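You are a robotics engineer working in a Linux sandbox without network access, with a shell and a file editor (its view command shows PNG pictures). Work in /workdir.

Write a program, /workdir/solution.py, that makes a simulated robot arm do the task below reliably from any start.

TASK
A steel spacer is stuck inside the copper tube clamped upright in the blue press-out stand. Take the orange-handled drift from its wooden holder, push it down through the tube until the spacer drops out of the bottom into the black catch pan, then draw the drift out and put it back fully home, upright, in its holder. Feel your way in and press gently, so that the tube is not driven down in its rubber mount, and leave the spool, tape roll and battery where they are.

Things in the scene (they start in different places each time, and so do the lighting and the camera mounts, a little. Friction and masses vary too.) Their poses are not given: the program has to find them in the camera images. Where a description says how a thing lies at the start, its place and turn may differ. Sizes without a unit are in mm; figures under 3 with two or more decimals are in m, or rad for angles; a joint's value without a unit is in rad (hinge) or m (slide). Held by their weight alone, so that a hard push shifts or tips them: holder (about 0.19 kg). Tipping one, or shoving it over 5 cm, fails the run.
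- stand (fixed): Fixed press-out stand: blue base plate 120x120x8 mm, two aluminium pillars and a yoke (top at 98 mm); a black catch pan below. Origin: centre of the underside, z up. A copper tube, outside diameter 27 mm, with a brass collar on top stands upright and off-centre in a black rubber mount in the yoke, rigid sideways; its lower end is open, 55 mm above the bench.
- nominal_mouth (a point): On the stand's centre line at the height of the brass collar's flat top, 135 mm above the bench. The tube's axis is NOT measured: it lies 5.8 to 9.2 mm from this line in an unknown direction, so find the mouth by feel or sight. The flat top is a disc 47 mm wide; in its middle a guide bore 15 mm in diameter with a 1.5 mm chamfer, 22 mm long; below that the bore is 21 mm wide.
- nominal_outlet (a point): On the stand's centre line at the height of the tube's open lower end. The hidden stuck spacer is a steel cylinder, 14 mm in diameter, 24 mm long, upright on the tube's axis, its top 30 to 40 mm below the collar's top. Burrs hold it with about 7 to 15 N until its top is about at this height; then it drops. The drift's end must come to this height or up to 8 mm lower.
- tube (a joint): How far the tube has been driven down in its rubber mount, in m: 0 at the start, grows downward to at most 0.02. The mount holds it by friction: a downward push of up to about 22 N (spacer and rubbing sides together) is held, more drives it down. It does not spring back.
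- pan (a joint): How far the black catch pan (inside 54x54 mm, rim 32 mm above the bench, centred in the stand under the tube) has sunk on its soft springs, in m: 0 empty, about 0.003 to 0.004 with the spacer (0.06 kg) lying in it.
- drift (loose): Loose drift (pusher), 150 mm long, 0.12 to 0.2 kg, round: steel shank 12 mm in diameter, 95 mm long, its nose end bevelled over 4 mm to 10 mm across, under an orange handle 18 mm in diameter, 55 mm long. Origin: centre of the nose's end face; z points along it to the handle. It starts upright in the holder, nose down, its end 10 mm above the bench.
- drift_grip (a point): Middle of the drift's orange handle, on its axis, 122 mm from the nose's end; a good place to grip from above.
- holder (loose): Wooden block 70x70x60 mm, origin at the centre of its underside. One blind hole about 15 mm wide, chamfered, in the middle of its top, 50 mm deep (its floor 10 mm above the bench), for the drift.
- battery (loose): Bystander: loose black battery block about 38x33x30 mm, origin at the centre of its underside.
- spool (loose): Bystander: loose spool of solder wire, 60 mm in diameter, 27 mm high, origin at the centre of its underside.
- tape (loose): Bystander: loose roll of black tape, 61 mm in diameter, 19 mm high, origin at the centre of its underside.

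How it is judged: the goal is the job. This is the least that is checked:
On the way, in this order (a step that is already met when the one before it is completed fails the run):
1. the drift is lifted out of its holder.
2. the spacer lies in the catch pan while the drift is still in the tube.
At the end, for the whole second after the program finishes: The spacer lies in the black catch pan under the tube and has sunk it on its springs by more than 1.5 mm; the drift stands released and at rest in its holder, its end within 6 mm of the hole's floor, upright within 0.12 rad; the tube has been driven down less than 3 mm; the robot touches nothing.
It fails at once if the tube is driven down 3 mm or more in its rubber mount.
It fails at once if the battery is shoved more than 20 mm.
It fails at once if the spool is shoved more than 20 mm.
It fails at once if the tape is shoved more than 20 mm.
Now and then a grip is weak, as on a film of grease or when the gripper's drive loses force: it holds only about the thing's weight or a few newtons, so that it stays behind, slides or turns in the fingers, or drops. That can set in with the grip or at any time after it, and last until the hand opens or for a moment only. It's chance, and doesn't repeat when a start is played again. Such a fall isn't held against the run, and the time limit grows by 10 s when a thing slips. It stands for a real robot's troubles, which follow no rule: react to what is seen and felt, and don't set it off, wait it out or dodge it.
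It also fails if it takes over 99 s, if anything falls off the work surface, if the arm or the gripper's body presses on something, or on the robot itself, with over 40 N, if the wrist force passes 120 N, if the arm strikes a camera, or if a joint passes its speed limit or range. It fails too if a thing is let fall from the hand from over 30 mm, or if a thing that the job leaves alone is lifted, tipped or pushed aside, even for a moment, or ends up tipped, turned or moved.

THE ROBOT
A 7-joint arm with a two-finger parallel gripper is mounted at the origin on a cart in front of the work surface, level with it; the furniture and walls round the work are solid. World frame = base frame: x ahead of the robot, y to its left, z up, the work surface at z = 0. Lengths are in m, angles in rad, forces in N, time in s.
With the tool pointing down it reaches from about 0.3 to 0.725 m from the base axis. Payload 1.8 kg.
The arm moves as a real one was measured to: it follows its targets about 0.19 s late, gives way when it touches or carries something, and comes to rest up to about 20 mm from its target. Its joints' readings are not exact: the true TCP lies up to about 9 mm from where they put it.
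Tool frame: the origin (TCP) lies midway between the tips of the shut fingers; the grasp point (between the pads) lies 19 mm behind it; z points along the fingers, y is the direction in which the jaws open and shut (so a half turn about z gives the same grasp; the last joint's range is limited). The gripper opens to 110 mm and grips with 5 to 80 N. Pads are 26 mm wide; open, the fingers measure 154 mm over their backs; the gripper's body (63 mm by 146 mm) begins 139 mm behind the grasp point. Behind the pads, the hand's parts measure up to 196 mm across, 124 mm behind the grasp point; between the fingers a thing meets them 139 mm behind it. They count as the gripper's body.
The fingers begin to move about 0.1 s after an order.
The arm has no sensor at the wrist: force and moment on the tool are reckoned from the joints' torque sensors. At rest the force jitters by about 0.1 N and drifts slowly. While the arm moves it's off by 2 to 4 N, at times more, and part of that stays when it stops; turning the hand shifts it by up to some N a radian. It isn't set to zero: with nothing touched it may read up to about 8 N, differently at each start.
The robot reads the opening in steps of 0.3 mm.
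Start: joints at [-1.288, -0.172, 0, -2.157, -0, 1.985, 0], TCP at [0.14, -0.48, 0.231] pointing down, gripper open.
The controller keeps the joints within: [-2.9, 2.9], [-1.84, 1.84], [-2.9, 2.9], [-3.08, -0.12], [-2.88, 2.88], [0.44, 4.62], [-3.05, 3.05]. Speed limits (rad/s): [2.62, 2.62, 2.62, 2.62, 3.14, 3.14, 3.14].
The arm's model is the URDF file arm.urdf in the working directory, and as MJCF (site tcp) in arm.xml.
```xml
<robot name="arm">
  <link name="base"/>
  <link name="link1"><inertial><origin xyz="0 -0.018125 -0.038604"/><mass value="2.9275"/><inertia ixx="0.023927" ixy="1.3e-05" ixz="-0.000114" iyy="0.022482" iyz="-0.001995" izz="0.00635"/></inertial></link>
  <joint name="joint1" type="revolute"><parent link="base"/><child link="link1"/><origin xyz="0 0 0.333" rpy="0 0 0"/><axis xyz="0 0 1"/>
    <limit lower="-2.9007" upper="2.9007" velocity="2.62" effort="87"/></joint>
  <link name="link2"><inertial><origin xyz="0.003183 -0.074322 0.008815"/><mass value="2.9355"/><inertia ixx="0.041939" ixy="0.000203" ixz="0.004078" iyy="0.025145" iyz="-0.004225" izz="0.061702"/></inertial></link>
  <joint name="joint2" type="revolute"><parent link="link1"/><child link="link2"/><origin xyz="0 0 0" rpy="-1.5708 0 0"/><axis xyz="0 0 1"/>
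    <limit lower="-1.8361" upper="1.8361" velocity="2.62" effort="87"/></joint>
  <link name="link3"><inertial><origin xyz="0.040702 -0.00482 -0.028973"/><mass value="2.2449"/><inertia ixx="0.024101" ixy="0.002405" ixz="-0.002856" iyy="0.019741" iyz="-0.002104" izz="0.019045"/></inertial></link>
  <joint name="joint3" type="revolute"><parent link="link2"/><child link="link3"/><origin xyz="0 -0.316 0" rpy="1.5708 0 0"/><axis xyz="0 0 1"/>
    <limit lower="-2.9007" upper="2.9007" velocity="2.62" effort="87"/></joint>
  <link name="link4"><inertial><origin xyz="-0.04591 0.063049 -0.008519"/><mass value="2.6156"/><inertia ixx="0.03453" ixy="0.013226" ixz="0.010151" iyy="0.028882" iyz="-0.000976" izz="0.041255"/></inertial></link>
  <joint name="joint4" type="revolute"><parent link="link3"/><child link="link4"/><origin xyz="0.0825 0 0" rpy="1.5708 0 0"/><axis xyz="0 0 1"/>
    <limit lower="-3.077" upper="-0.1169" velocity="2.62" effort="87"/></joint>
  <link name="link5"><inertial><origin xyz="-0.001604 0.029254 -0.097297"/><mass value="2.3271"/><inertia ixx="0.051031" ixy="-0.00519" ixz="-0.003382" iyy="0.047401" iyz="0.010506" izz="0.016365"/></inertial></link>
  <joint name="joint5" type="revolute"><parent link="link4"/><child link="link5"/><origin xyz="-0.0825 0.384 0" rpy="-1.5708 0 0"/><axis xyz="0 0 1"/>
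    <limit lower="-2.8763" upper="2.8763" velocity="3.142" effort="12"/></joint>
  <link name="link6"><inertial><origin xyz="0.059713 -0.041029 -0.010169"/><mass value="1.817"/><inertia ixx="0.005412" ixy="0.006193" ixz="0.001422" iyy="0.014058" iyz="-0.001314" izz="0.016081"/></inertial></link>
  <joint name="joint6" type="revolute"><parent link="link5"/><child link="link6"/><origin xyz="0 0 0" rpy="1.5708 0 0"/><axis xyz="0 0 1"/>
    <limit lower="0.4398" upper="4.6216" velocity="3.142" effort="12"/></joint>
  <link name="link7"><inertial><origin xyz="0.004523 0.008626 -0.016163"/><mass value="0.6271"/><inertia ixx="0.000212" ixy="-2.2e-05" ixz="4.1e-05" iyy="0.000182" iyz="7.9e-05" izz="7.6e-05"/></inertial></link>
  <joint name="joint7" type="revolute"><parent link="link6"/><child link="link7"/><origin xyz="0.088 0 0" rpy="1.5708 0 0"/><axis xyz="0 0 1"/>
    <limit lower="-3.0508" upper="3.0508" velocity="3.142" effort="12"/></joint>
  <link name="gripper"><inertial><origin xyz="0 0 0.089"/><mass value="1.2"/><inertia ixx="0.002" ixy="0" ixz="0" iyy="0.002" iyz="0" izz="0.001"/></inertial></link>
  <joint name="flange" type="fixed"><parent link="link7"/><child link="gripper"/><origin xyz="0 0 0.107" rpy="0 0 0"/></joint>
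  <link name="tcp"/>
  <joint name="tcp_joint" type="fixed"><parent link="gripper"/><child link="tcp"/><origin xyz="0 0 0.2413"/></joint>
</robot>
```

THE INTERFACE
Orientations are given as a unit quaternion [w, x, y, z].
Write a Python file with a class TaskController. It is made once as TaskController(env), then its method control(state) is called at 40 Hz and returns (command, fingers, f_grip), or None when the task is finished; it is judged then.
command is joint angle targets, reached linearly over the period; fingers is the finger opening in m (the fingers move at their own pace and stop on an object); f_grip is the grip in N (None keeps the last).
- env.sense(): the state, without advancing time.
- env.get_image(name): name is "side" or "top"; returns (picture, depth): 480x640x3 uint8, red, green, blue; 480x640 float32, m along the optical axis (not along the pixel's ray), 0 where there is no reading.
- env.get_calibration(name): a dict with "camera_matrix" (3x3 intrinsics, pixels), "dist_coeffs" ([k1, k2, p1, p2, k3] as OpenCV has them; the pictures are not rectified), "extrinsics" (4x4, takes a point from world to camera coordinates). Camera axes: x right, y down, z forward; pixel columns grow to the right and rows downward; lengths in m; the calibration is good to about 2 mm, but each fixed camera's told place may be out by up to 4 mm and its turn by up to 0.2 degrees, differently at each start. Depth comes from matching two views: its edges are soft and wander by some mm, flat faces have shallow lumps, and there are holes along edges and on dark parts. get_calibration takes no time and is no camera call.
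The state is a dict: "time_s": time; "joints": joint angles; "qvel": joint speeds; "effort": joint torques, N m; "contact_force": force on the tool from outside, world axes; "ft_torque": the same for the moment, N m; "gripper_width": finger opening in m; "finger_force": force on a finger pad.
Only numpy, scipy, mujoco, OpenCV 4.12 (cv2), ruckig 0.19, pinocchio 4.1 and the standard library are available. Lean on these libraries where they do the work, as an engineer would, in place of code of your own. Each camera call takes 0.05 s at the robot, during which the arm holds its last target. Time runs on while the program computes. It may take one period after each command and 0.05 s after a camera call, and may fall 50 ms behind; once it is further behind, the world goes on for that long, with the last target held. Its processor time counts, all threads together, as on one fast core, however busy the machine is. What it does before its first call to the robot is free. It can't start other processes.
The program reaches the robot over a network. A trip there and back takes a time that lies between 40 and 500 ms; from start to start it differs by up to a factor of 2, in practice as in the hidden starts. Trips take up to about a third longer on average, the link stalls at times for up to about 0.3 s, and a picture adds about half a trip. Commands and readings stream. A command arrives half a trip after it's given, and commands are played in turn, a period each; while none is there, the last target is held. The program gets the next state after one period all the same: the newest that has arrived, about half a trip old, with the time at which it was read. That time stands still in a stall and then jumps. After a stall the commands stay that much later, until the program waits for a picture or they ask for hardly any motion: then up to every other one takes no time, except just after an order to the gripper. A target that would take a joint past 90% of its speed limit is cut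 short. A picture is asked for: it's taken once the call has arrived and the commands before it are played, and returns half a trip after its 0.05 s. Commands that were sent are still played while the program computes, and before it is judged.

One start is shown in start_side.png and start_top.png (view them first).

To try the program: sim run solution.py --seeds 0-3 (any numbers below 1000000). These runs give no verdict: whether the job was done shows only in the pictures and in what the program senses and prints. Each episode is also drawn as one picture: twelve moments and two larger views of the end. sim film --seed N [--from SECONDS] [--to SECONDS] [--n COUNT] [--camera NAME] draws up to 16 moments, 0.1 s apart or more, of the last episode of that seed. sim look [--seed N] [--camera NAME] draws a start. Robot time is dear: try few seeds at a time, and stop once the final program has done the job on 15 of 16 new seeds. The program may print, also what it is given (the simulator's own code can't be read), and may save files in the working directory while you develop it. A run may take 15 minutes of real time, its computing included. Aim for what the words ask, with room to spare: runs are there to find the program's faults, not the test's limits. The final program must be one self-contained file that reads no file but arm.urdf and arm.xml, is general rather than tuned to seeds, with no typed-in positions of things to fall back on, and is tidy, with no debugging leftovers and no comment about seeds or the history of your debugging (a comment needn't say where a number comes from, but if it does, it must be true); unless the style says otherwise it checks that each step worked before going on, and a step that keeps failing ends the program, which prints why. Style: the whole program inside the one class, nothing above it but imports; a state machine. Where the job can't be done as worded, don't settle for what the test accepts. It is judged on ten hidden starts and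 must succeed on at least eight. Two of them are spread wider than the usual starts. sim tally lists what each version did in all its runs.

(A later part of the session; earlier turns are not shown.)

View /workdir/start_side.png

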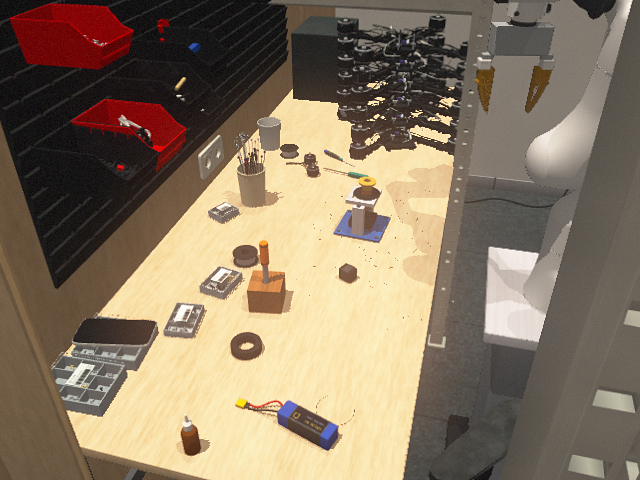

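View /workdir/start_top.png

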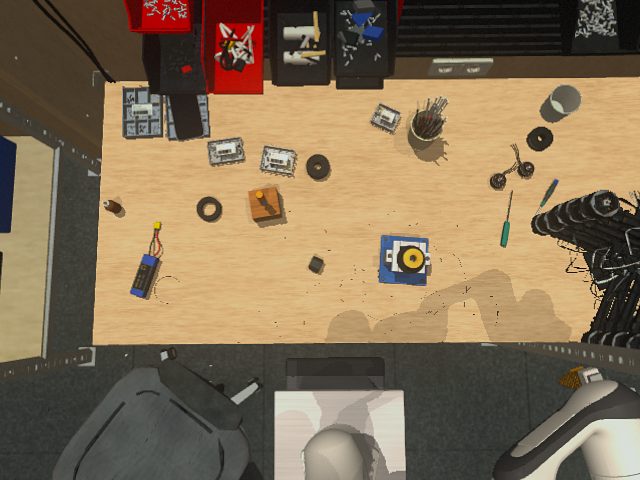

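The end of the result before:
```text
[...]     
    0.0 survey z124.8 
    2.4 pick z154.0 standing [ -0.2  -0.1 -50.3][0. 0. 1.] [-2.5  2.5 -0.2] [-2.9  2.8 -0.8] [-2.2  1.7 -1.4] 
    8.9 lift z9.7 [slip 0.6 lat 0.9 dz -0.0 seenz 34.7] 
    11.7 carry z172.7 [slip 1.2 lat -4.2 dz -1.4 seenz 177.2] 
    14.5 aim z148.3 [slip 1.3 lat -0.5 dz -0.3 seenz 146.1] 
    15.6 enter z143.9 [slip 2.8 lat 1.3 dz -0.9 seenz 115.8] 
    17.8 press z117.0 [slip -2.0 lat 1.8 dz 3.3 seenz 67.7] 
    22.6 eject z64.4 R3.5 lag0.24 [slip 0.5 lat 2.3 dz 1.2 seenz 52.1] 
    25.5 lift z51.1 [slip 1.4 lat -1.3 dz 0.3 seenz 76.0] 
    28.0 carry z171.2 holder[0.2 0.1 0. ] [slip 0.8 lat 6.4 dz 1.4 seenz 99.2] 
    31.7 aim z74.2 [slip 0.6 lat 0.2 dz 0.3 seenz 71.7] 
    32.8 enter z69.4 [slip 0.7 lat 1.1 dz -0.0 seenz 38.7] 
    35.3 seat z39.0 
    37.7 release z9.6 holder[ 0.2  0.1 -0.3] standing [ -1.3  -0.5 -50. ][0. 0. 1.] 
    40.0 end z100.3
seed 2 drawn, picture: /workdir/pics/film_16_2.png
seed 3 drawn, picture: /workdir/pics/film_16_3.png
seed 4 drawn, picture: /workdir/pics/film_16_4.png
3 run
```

```bash
cd /workdir; python show.py 53689
```

View /workdir/p.png

View /workdir/i.png

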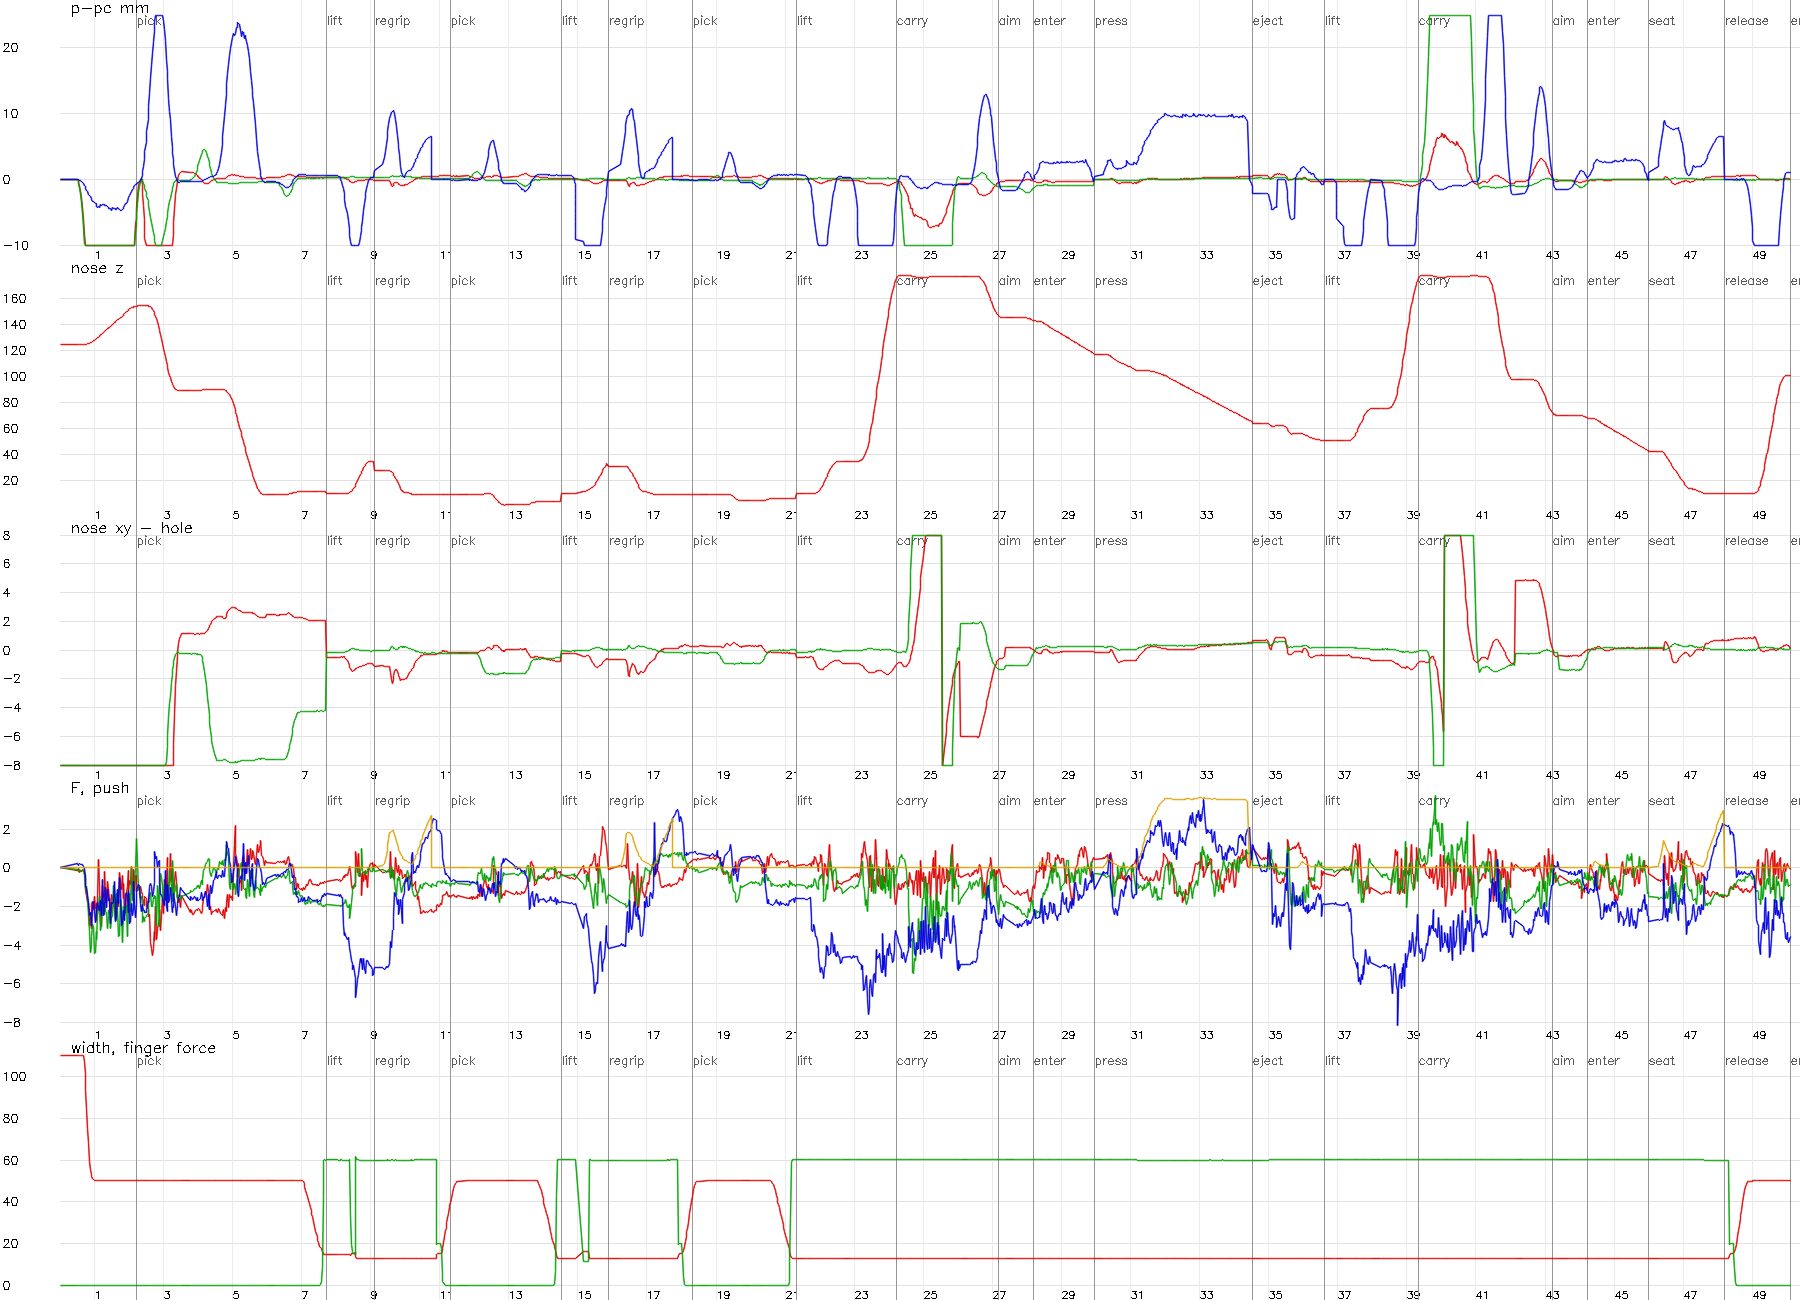

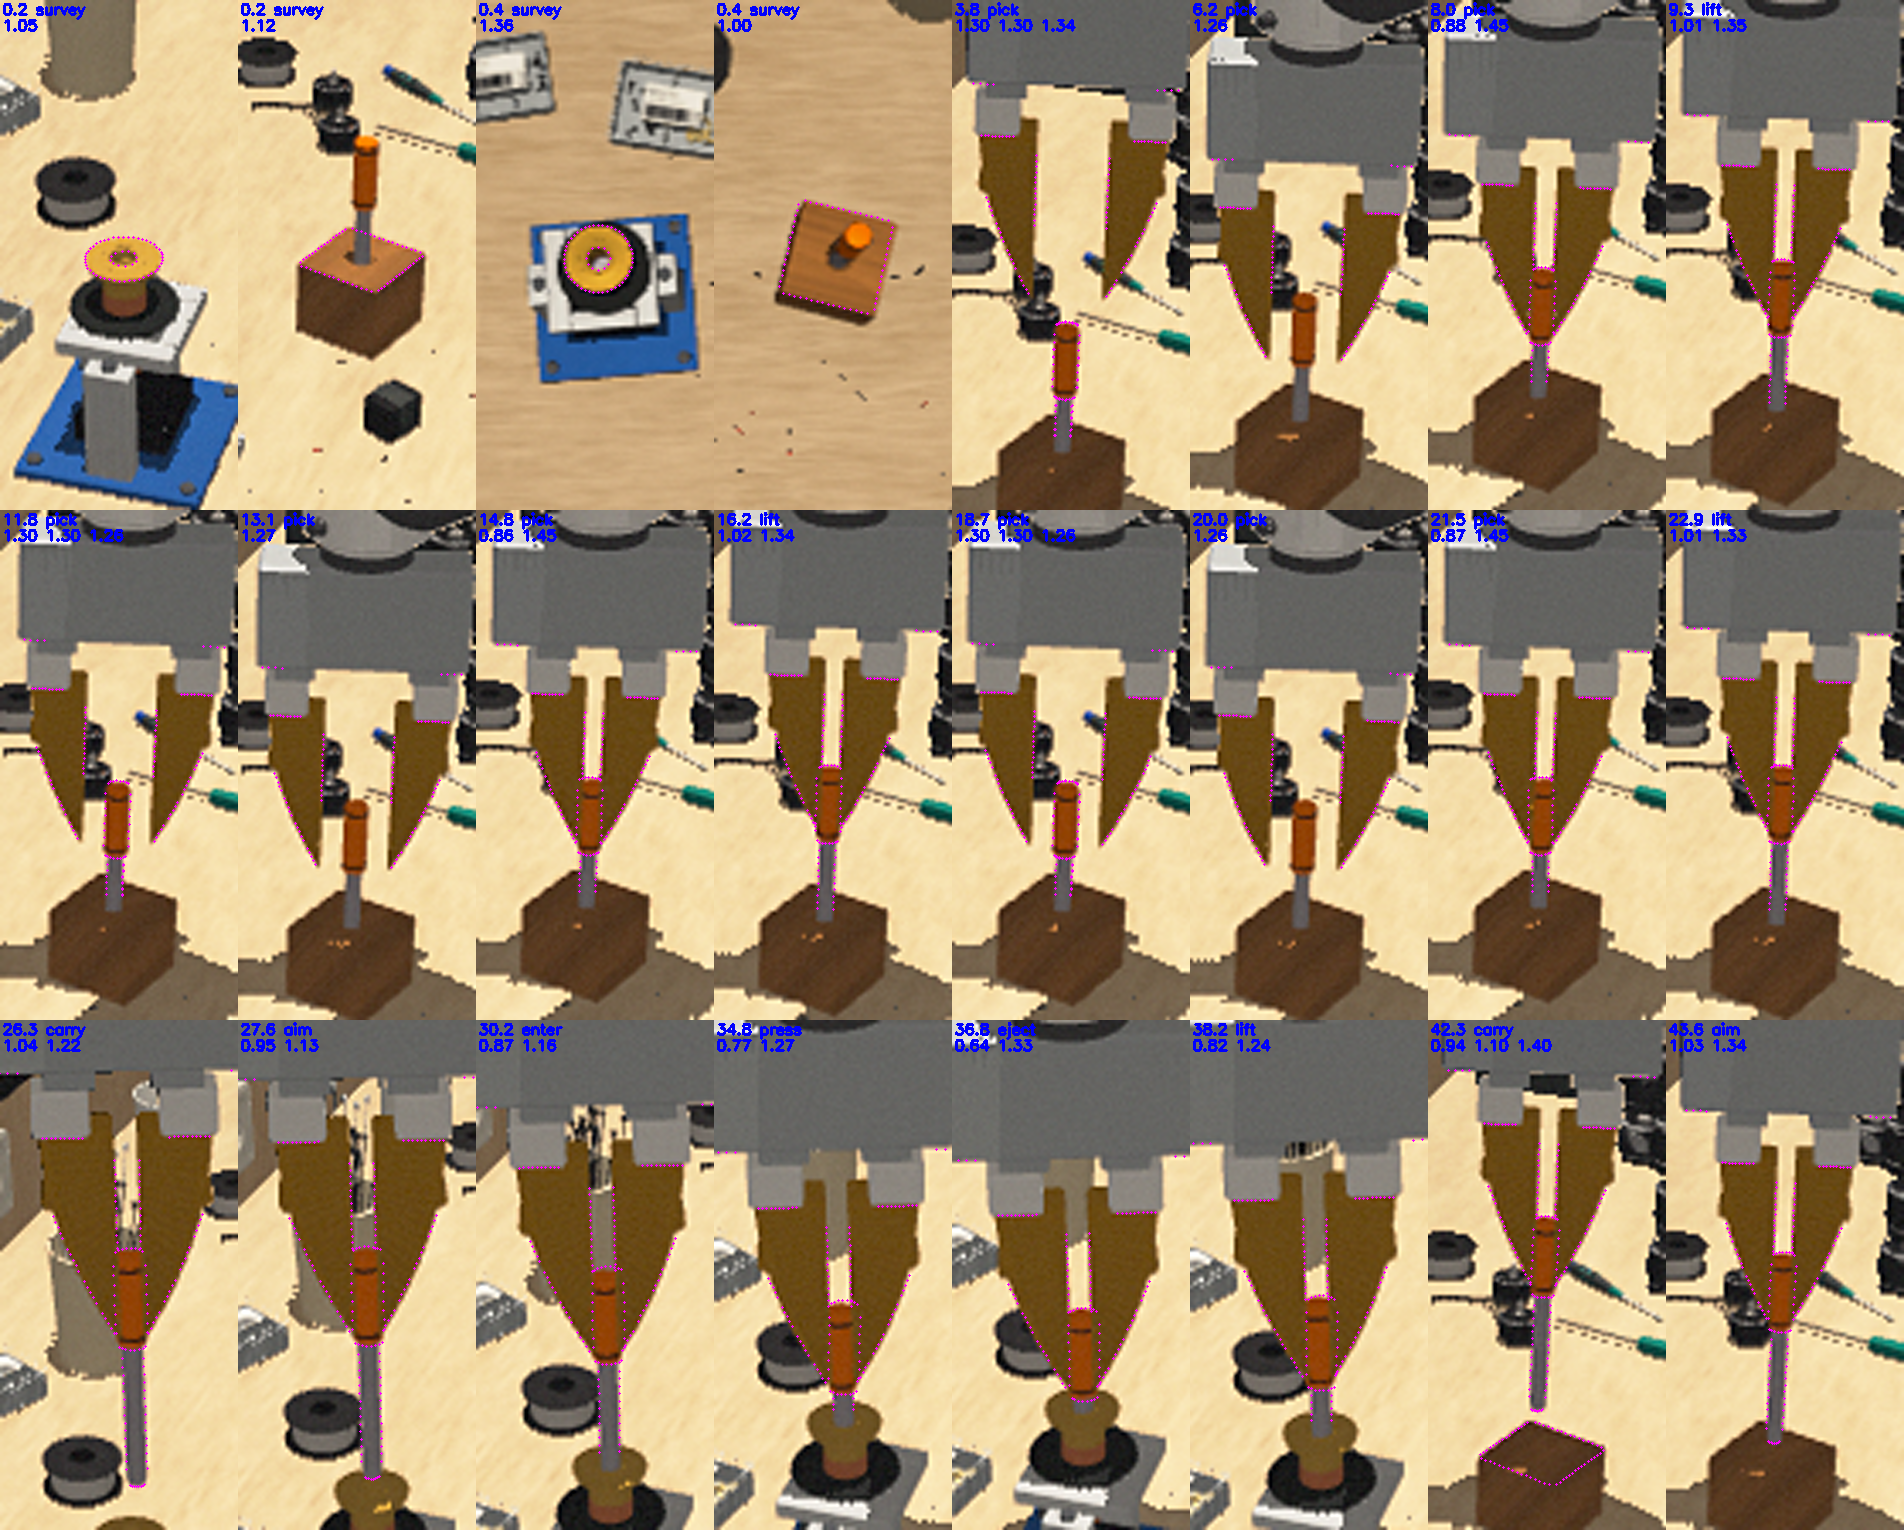

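```bash
cd /workdir; python - <<'E'
import pickle,numpy as np
for i in ('53689','69623','19807'):
    L=pickle.load(open(f'd/r{i}.pk','rb'))['log'];last=None;print(i)
    for l in L:
        k=(round(l['gripper_width']*1e3,1),round(l['finger_force']))
        if k!=last and k[0]<19: print(f"  {l['time_s']:.2f} {l['tag']} {k} z{l['p'][2]*1e3:.1f}",end=';')
        last=k
    print()
E
python show.py 19807 15 29
```

View /workdir/p.png

```text
53689
  7.53 pick (18.6, 0) z116.6;  7.55 pick (18.0, 0) z116.5;  7.58 pick (17.4, 2) z116.6;  7.60 pick (16.2, 8) z116.5;  7.62 pick (15.0, 43) z116.5;  7.63 pick (14.7, 60) z116.5;  8.43 lift (14.1, 33) z117.6;  8.45 lift (15.0, 20) z118.1;  8.47 lift (15.3, 16) z118.8;  8.51 lift (15.3, 15) z120.1;  8.55 lift (15.6, 15) z122.1;  8.57 lift (13.5, 62) z123.5;  8.60 lift (12.6, 60) z124.9;  10.92 regrip (14.7, 19) z122.8;  10.94 regrip (15.0, 20) z122.9;  11.04 regrip (15.3, 18) z122.8;  11.07 regrip (16.5, 5) z122.8;  11.08 regrip (17.4, 2) z122.9;  14.32 pick (18.9, 0) z117.1;  14.32 pick (18.3, 0) z117.1;  14.35 pick (16.5, 6) z117.1;  14.39 pick (14.1, 43) z117.2;  14.42 pick (12.9, 60) z117.1;  15.18 lift (15.9, 11) z118.2;  15.34 lift (12.9, 60) z120.4;  17.90 regrip (14.1, 19) z119.9;  17.94 regrip (15.0, 20) z119.9;  18.04 regrip (15.6, 14) z119.9;  18.07 regrip (16.8, 4) z119.9;  18.08 regrip (18.3, 0) z119.9;  21.09 pick (18.9, 0) z117.0;  21.12 pick (17.4, 2) z117.0;  21.14 pick (15.9, 11) z117.0;  21.17 pick (14.4, 32) z117.0;  21.19 pick (13.2, 59) z117.0;  21.22 pick (12.9, 60) z117.0;  48.33 release (14.1, 19) z116.9;  48.36 release (15.0, 20) z116.9;  48.47 release (15.3, 15) z116.9;  48.48 release (15.9, 8) z117.0;  48.51 release (17.7, 1) z117.0;
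69623
  8.69 pick (17.7, 1) z115.4;  8.72 pick (15.3, 26) z115.5;  8.74 pick (14.7, 60) z115.5;  37.16 release (15.6, 20) z115.4;  37.27 release (15.9, 11) z115.4;  37.28 release (16.5, 6) z115.4;  37.31 release (18.0, 0) z115.4;
19807
  8.46 pick (17.7, 1) z116.3;  8.47 pick (17.1, 3) z116.3;  8.49 pick (15.3, 25) z116.3;  8.52 pick (14.7, 60) z116.3;  38.05 release (15.6, 20) z116.2;  38.17 release (16.5, 6) z116.2;  38.20 release (18.0, 0) z116.3;
```

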